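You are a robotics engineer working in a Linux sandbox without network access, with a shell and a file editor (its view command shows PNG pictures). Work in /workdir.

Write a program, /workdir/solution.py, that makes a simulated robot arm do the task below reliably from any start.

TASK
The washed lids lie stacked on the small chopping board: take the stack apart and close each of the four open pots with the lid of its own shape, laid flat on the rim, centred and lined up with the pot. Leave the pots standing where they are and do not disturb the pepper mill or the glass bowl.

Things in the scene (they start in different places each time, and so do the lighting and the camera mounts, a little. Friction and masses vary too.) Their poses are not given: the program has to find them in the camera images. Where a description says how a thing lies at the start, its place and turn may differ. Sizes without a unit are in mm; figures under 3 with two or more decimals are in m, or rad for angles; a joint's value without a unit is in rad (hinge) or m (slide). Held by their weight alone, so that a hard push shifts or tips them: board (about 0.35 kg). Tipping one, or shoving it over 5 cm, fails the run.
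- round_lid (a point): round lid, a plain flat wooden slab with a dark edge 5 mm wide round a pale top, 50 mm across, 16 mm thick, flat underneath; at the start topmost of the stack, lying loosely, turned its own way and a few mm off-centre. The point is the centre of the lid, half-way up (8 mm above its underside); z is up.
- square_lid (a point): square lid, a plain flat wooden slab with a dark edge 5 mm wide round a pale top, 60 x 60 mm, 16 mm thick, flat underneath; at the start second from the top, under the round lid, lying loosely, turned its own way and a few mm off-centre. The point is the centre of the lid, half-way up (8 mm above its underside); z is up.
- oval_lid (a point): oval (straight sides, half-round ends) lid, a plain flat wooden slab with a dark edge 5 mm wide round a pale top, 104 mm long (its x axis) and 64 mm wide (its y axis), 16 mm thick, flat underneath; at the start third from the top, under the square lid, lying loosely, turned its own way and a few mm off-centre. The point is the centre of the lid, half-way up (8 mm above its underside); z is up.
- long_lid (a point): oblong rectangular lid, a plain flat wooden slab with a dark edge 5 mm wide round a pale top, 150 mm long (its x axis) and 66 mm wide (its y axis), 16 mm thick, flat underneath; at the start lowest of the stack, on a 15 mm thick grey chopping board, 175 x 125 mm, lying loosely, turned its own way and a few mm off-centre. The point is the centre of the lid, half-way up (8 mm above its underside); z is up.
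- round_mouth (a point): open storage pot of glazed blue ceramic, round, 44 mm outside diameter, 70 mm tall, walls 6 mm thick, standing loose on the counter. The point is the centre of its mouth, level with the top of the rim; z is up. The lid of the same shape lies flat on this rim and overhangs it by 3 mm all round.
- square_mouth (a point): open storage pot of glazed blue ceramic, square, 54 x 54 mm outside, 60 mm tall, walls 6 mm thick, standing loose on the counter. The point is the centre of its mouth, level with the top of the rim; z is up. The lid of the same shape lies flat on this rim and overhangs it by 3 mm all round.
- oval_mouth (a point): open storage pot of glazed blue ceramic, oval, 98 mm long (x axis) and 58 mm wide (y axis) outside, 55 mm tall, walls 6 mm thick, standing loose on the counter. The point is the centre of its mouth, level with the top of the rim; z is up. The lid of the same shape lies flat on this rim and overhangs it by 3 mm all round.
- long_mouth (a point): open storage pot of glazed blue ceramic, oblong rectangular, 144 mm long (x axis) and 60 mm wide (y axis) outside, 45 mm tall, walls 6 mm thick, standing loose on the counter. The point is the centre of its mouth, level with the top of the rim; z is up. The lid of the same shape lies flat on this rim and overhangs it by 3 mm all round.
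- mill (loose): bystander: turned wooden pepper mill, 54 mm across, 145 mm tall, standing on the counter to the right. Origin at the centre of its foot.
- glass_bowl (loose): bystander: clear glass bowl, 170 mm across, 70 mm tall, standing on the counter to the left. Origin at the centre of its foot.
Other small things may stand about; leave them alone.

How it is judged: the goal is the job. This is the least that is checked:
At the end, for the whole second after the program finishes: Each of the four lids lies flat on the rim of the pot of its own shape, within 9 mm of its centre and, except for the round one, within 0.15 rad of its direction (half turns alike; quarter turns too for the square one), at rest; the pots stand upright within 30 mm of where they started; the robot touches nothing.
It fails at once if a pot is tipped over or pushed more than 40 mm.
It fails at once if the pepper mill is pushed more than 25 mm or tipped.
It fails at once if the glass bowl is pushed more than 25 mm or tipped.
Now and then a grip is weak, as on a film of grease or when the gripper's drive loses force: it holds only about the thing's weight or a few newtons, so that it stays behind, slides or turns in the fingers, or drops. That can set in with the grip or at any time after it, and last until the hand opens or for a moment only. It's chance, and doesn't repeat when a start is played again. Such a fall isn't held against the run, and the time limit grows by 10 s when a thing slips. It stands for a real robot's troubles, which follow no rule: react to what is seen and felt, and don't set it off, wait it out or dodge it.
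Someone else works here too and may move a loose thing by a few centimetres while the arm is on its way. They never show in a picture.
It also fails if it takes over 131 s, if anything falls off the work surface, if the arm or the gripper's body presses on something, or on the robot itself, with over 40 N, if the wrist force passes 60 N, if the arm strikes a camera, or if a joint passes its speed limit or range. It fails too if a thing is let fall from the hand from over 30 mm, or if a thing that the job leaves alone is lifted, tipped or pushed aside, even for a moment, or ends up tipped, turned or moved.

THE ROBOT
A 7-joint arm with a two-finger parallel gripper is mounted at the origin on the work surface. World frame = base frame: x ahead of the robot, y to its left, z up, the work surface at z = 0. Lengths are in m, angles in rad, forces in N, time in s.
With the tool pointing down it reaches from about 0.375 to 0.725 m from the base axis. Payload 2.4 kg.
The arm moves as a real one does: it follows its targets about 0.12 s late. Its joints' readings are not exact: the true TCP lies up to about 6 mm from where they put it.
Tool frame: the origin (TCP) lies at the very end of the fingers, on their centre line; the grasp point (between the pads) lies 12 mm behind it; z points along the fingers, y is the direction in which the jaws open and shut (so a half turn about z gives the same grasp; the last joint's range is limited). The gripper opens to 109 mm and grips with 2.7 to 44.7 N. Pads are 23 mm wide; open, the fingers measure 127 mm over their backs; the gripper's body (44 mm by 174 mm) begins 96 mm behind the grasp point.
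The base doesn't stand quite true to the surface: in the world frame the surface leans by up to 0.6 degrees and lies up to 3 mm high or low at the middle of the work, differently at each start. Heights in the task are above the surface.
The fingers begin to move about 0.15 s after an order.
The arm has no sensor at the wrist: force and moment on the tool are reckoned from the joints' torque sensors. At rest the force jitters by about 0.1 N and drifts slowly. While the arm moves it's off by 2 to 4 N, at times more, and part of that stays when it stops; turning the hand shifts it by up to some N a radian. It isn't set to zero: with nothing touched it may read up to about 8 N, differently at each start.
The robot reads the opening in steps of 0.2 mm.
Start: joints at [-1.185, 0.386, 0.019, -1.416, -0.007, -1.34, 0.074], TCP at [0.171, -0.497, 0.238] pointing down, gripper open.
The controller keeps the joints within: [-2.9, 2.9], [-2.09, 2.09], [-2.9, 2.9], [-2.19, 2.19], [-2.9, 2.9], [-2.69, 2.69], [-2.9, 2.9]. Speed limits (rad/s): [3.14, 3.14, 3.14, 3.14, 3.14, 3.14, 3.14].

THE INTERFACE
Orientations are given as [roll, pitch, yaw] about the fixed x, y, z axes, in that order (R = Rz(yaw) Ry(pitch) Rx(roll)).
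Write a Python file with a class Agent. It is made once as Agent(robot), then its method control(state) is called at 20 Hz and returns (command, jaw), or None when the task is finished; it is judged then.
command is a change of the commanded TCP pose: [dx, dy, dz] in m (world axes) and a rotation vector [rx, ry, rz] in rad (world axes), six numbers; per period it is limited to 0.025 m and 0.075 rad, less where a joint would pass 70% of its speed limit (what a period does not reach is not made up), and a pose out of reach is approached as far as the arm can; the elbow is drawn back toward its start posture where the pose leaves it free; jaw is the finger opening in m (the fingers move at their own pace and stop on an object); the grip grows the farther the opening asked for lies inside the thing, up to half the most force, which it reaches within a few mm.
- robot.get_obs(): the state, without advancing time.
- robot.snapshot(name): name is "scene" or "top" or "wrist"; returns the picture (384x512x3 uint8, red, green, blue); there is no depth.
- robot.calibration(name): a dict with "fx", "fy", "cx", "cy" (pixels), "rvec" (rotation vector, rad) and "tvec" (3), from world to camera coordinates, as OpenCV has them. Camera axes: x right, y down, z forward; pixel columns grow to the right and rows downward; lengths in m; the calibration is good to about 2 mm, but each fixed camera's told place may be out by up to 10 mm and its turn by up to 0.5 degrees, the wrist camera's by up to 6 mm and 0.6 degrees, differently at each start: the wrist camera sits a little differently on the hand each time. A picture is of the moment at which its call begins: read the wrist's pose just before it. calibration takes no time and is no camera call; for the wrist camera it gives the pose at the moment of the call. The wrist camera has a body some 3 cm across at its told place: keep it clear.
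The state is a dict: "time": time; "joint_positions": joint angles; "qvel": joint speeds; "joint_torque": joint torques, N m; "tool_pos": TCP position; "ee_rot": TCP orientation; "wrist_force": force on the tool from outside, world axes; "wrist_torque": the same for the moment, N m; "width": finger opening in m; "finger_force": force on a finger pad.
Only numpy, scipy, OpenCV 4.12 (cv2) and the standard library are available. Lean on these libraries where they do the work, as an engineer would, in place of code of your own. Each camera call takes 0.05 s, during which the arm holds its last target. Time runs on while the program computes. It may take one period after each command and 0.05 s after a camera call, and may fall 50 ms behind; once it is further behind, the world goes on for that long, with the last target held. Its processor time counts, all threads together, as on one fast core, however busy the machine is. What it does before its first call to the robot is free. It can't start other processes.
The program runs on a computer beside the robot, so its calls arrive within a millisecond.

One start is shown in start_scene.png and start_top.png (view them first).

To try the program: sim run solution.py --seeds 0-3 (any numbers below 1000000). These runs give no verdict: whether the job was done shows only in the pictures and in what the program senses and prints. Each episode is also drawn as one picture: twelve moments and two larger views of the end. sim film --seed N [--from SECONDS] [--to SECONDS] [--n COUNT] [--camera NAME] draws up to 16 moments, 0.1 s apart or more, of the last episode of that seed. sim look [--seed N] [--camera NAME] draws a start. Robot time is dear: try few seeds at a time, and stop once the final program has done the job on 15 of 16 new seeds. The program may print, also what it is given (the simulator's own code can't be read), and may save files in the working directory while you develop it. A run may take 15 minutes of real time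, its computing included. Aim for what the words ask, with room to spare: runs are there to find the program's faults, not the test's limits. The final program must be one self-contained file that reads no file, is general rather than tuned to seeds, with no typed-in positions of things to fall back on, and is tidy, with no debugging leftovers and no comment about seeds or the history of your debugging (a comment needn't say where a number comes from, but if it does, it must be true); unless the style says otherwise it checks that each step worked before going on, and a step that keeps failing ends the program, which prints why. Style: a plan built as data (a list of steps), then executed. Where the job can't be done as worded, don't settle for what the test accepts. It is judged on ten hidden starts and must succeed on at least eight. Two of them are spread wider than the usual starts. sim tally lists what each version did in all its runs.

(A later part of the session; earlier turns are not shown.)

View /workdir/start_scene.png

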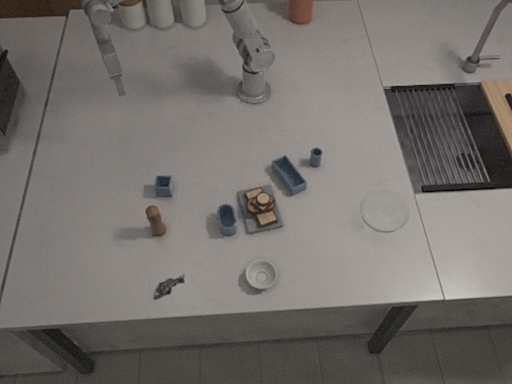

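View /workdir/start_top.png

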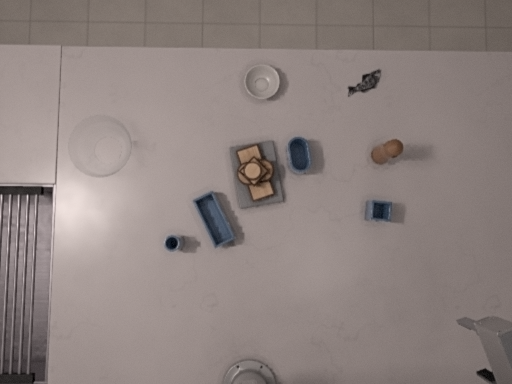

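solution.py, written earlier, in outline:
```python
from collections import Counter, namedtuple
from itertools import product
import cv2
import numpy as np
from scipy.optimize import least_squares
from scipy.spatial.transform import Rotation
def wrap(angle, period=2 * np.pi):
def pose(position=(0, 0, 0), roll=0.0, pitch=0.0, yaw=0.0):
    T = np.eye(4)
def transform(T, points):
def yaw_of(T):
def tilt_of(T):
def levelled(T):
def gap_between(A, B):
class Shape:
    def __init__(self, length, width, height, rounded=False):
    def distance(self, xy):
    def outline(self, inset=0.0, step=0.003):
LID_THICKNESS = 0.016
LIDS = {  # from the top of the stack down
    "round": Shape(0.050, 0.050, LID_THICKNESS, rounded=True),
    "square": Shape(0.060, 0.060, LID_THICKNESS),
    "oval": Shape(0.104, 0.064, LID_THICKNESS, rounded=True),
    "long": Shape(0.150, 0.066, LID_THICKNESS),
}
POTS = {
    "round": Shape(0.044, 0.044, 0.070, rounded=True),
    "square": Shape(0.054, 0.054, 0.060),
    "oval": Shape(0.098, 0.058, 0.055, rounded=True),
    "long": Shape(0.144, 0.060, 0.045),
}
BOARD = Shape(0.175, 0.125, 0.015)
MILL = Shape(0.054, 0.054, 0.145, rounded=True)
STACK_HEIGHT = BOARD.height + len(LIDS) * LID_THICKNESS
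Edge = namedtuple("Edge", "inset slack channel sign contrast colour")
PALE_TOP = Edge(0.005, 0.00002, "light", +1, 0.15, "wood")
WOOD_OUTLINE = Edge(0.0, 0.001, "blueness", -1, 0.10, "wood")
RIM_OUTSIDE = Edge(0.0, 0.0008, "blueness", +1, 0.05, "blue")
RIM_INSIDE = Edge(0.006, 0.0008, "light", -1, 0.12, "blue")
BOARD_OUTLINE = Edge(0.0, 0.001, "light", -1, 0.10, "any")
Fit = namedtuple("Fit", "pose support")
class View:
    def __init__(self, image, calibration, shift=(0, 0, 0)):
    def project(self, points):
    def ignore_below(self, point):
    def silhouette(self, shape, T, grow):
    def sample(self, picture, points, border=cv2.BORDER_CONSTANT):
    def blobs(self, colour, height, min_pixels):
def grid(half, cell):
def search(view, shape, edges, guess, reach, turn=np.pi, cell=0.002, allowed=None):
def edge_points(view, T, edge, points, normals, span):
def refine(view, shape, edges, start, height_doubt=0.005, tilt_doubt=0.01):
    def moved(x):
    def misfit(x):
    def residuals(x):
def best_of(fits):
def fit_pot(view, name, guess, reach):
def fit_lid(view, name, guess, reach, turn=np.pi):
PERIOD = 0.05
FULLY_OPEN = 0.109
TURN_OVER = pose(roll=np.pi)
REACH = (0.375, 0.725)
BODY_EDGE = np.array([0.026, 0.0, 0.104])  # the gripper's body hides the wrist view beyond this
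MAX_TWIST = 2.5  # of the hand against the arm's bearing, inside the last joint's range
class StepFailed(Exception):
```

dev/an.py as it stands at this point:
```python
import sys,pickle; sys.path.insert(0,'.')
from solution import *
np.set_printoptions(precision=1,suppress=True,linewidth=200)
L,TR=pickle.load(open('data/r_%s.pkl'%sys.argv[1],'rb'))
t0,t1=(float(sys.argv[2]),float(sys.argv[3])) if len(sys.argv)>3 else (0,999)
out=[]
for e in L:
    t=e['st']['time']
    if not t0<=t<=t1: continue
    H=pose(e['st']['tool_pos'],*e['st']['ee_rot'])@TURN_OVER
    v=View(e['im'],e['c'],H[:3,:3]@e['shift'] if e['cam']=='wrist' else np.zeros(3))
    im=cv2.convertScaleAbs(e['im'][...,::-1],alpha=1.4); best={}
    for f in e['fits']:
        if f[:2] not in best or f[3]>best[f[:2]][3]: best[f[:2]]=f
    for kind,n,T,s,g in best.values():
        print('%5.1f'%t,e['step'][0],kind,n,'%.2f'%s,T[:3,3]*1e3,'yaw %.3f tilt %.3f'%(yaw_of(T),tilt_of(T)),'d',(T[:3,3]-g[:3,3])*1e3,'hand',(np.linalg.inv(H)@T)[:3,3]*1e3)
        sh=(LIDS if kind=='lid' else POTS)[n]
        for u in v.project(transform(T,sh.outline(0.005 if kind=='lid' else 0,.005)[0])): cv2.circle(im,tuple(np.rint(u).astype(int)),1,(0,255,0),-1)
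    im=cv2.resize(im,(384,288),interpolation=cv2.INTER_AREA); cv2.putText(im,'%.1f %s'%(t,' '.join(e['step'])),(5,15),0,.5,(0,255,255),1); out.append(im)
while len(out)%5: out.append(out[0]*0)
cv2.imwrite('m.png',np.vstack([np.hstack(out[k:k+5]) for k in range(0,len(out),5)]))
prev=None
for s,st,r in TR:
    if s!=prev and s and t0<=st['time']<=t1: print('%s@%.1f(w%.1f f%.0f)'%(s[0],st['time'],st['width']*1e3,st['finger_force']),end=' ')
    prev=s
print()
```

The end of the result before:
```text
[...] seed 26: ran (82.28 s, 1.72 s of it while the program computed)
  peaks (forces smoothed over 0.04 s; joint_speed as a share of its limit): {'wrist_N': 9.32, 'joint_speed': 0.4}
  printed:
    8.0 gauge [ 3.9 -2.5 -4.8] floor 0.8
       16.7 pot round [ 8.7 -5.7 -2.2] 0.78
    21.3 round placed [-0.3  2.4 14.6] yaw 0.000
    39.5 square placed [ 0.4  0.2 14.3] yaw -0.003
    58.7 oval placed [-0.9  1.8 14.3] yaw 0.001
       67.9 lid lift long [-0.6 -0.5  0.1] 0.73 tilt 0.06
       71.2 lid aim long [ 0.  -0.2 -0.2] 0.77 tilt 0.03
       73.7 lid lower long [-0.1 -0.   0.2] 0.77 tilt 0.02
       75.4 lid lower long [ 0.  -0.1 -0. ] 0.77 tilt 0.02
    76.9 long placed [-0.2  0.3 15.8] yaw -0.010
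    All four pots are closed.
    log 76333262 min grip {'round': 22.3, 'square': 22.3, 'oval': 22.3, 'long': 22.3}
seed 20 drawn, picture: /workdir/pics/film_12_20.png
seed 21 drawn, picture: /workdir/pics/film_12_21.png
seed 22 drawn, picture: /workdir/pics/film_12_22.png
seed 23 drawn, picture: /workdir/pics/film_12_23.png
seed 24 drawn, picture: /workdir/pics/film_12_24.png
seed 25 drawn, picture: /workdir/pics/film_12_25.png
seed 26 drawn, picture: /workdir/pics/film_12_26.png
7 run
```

```bash
cd /workdir; cat > dev/zoom.py <<'E'
import sys,pickle; sys.path.insert(0,'.')
from solution import *
out=[]
for a in sys.argv[1:]:
    tag,t=a.split(':'); L,TR=pickle.load(open('data/r_%s.pkl'%tag,'rb'))
    e=min(L,key=lambda e:abs(e['st']['time']-float(t)))
    H=pose(e['st']['tool_pos'],*e['st']['ee_rot'])@TURN_OVER
    v=View(e['im'],e['c'],H[:3,:3]@e['shift']); v.ignore_below(transform(H,BODY_EDGE))
    im=cv2.resize(cv2.convertScaleAbs(e['im'][...,::-1],alpha=1.4),None,fx=2.5,fy=2.5,interpolation=cv2.INTER_CUBIC)
    kind=e['fits'][-1][0]
    kind,n,T,s,g=max([f for f in e['fits'] if f[0]==kind],key=lambda f:f[3]); sh=(LIDS if kind=='lid' else POTS)[n]
    for E in ([PALE_TOP] if kind=='lid' else [RIM_INSIDE,RIM_OUTSIDE]):
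        o=sh.outline(E.inset)
        for u in v.project(transform(T,o[0])): cv2.circle(im,tuple(np.rint((u+.5)*2.5-.5).astype(int)),1,(0,255,0),-1)
        for u in v.project(edge_points(v,T,E,*o,.004)): cv2.circle(im,tuple(np.rint((u+.5)*2.5-.5).astype(int)),1,(0,0,255),-1)
    c=v.project(T[:3,3])*2.5
    out.append(cv2.getRectSubPix(im,(460,760),(float(c[0]),float(c[1]))))
while len(out)%4: out.append(out[0]*0)
cv2.imwrite('m.png',np.vstack([np.hstack(out[k:k+4]) for k in range(0,len(out),4)]))
E
python3 dev/zoom.py 895830189:62.9 895830189:55.5 895830189:39.8 324978735:63.1 76333262:67.9 324978735:57.9 76333262:16.7 904973972:22.6
python3 - <<'E'
import pickle
for tag,a,b in (('405926803',37,39.6),('326284356',40,47.5)):
    L,TR=pickle.load(open('/workdir/data/r_%s.pkl'%tag,'rb'))
    print([(round(st['time'],2),j[0],round(st['width']*1e3,1),round(st['finger_force'],1),round(float(st['tool_pos'][2])*1e3)) for j,st,r in TR if a<st['time']<b and (tag[0]=='4' or 0<st['finger_force']<22)])
E
```

View /workdir/m.png

```text
[(37.02, 'grip', 82.0, 0.0, 65), (37.08, 'grip', 82.0, 0.0, 65), (37.12, 'grip', 82.0, 0.0, 64), (37.17, 'grip', 82.0, 0.0, 62), (37.23, 'grip', 82.0, 0.0, 60), (37.27, 'grip', 82.0, 0.0, 58), (37.33, 'grip', 82.0, 0.0, 57), (37.38, 'grip', 82.0, 0.0, 57), (37.42, 'grip', 82.0, 0.0, 57), (37.48, 'grip', 82.0, 0.0, 56), (37.52, 'grip', 82.0, 0.0, 55), (37.58, 'grip', 82.0, 0.0, 53), (37.62, 'grip', 82.0, 0.0, 52), (37.67, 'grip', 82.0, 0.0, 51), (37.73, 'grip', 82.0, 0.0, 50), (37.77, 'grip', 82.0, 0.0, 48), (37.83, 'grip', 82.0, 0.0, 47), (37.88, 'grip', 82.0, 0.0, 46), (37.92, 'grip', 82.0, 0.0, 45), (37.98, 'grip', 82.0, 0.0, 43), (38.02, 'grip', 82.0, 0.0, 42), (38.08, 'grip', 82.0, 0.0, 41), (38.12, 'grip', 82.0, 0.0, 40), (38.17, 'grip', 82.0, 0.0, 39), (38.23, 'grip', 82.0, 0.0, 38), (38.27, 'grip', 82.0, 0.0, 37), (38.33, 'grip', 82.0, 0.0, 37), (38.38, 'grip', 82.0, 0.0, 37), (38.42, 'grip', 82.0, 0.0, 37), (38.48, 'grip', 82.0, 0.0, 37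), (38.52, 'grip', 78.7, 0.0, 37), (38.58, 'grip', 73.0, 0.0, 37), (38.62, 'grip', 66.0, 0.0, 37), (38.67, 'grip', 64.0, 22.4, 37), (38.73, 'lift', 64.0, 22.3, 37), (38.77, 'lift', 64.0, 22.3, 37), (38.83, 'lift', 64.0, 22.3, 37), (38.88, 'lift', 64.0, 22.3, 37), (38.92, 'lift', 64.0, 22.3, 38), (38.98, 'lift', 64.0, 22.3, 38), (39.02, 'lift', 64.0, 22.4, 40), (39.08, 'lift', 64.0, 22.4, 43), (39.12, 'lift', 64.0, 9.5, 46), (39.17, 'lift', 64.0, 8.2, 49), (39.23, 'lift', 64.0, 8.0, 52), (39.27, 'lift', 64.0, 8.0, 54), (39.33, 'lift', 63.8, 8.0, 55), (39.38, 'find', 57.8, 0.0, 57), (39.42, 'find', 52.1, 0.0, 58), (39.48, 'find', 50.0, 0.0, 60), (39.52, 'find', 49.4, 0.0, 61), (39.58, 'find', 52.5, 0.0, 61)]
[(40.22, 'lift', 64.0, 19.9, 38), (40.27, 'lift', 64.0, 15.8, 38), (40.32, 'lift', 64.0, 15.3, 38), (40.37, 'lift', 64.0, 15.3, 40), (40.42, 'lift', 64.0, 15.3, 42), (40.47, 'lift', 64.0, 15.3, 45), (40.52, 'lift', 64.0, 15.3, 48), (40.57, 'lift', 64.0, 15.3, 51), (40.62, 'lift', 64.0, 15.3, 54), (40.67, 'lift', 64.0, 15.3, 56), (40.72, 'lift', 64.0, 15.3, 57), (40.77, 'lift', 64.0, 15.3, 59), (40.82, 'lift', 64.0, 15.3, 60), (40.87, 'lift', 64.0, 15.3, 63), (40.92, 'lift', 64.0, 15.3, 67), (40.97, 'lift', 64.0, 15.3, 72), (41.02, 'lift', 64.0, 15.3, 78), (41.07, 'lift', 64.0, 15.3, 85), (41.12, 'lift', 64.0, 15.3, 92), (41.17, 'lift', 64.0, 15.3, 99), (41.22, 'lift', 64.0, 15.3, 105), (41.27, 'lift', 64.0, 15.3, 111), (41.32, 'lift', 64.0, 15.3, 115), (41.37, 'lift', 64.0, 15.3, 118), (41.42, 'lift', 64.0, 15.3, 119), (41.47, 'lift', 64.0, 15.3, 120), (41.52, 'aim', 64.0, 15.3, 120), (41.62, 'aim', 64.0, 15.3, 120), (41.67, 'aim', 64.0, 15.3, 120), (41.72, 'aim', 64.0, 15.3, 121), (41.77, 'aim', 64.0, 15.3, 121), (41.82, 'aim', 64.0, 15.3, 121), (41.87, 'aim', 64.0, 15.3, 120), (41.92, 'aim', 64.0, 15.3, 120), (41.97, 'aim', 64.0, 15.3, 120), (42.02, 'aim', 64.0, 15.3, 120), (42.07, 'aim', 64.0, 15.3, 121), (42.12, 'aim', 64.0, 15.3, 121), (42.17, 'aim', 64.0, 15.3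, 121), (42.22, 'aim', 64.0, 15.3, 121), (42.27, 'aim', 64.0, 15.3, 121), (42.32, 'aim', 64.0, 15.3, 121), (42.37, 'aim', 64.0, 15.3, 121), (42.42, 'aim', 64.0, 15.3, 121), (42.47, 'aim', 64.0, 15.3, 121), (42.52, 'aim', 64.0, 15.3, 121), (42.57, 'aim', 64.0, 15.3, 121), (42.62, 'aim', 64.0, 15.3, 121), (42.67, 'aim', 64.0, 15.3, 121), (42.72, 'aim', 64.0, 15.3, 121), (42.77, 'aim', 64.0, 15.3, 121), (42.82, 'aim', 64.0, 15.3, 121), (42.87, 'aim', 64.0, 15.3, 121), (42.92, 'aim', 64.0, 15.3, 121), (42.97, 'aim', 64.0, 15.3, 121), (43.02, 'aim', 64.0, 15.3, 121), (43.07, 'aim', 64.0, 15.3, 121), (43.12, 'aim', 64.0, 15.3, 121), (43.17, 'aim', 64.0, 15.3, 121), (43.22, 'aim', 64.0, 15.3, 121), (43.27, 'aim', 64.0, 15.3, 121), (43.32, 'aim', 64.0, 15.3, 121), (43.37, 'aim', 64.0, 15.3, 120), (43.42, 'aim', 64.0, 15.3, 120), (43.47, 'aim', 64.0, 15.3, 120), (43.52, 'lower', 64.0, 15.3, 120), (43.7, 'lower', 64.0, 15.3, 120), (43.75, 'lower', 64.0, 15.3, 120), (43.8, 'lower', 64.0, 15.3, 120), (43.85, 'lower', 64.0, 15.3, 121), (43.9, 'lower', 64.0, 15.3, 121), (43.95, 'lower', 64.0, 15.3, 121), (44.0, 'lower', 64.0, 15.3, 121), (44.05, 'lower', 64.0, 15.3, 121), (44.1, 'lower', 64.0, 15.3, 121), (44.15, 'lower', 64.0, 15.3, 120), (44.2, 'lower', 64.0, 15.3, 120), (44.25, 'lower', 64.0, 15.3, 120), (44.3, 'lower', 64.0, 15.3, 120), (44.35, 'lower', 64.0, 15.3, 120), (44.4, 'lower', 64.0, 15.3, 120), (44.45, 'lower', 64.0, 15.3, 120), (44.5, 'lower', 64.0, 15.3, 120), (44.55, 'lower', 64.0, 15.3, 120), (44.6, 'lower', 64.0, 15.3, 118), (44.65, 'lower', 64.0, 15.3, 116), (44.7, 'lower', 64.0, 15.3, 112), (44.75, 'lower', 64.0, 15.3, 107), (44.8, 'lower', 64.0, 15.3, 101), (44.85, 'lower', 64.0, 15.3, 95), (44.9, 'lower', 64.0, 15.3, 89), (44.95, 'lower', 64.0, 15.3, 85), (45.0, 'lower', 64.0, 15.3, 82), (45.05, 'lower', 64.0, 15.3, 80), (45.1, 'lower', 64.0, 15.3, 80), (45.15, 'lower', 64.0, 15.3, 80), (45.2, 'lower', 64.0, 15.3, 79), (45.25, 'lower', 64.0, 15.3, 79), (45.3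, 'lower', 64.0, 15.3, 79), (45.35, 'lower', 64.0, 15.3, 79), (45.4, 'lower', 64.0, 15.3, 79), (45.45, 'lower', 64.0, 15.3, 79), (45.55, 'lower', 64.0, 15.3, 79), (45.6, 'lower', 64.0, 15.3, 79), (45.65, 'lower', 64.0, 15.3, 78), (45.7, 'lower', 64.0, 15.3, 76), (45.75, 'lower', 64.0, 15.3, 74), (45.8, 'lower', 64.0, 15.3, 71), (45.85, 'lower', 64.0, 15.3, 70), (45.9, 'lower', 64.0, 15.3, 69), (45.95, 'lower', 64.0, 15.3, 68), (46.0, 'lower', 64.0, 15.3, 68), (46.05, 'lower', 64.0, 15.3, 68), (46.1, 'lower', 64.0, 15.3, 68), (46.15, 'lower', 64.0, 15.3, 67), (46.2, 'lower', 64.0, 15.3, 66), (46.25, 'lower', 64.0, 15.3, 66), (46.3, 'lower', 64.0, 15.3, 65), (46.35, 'lower', 64.0, 15.3, 64), (46.4, 'lower', 64.0, 15.3, 64), (46.45, 'lower', 64.0, 15.3, 63), (46.5, 'lower', 64.0, 15.3, 62), (46.55, 'lower', 64.0, 15.3, 61), (46.6, 'lower', 64.0, 15.3, 61), (46.65, 'lower', 64.0, 15.3, 60), (46.7, 'lower', 64.0, 15.3, 59), (46.75, 'lower', 64.0, 15.3, 59), (46.8, 'lower', 64.0, 15.3, 58), (46.85, 'lower', 64.0, 15.3, 58), (46.9, 'lower', 64.0, 15.3, 57), (46.95, 'lower', 64.0, 15.3, 56), (47.0, 'lower', 64.0, 15.3, 56), (47.05, 'lower', 64.0, 15.3, 55), (47.1, 'lower', 64.0, 15.3, 54)]
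```

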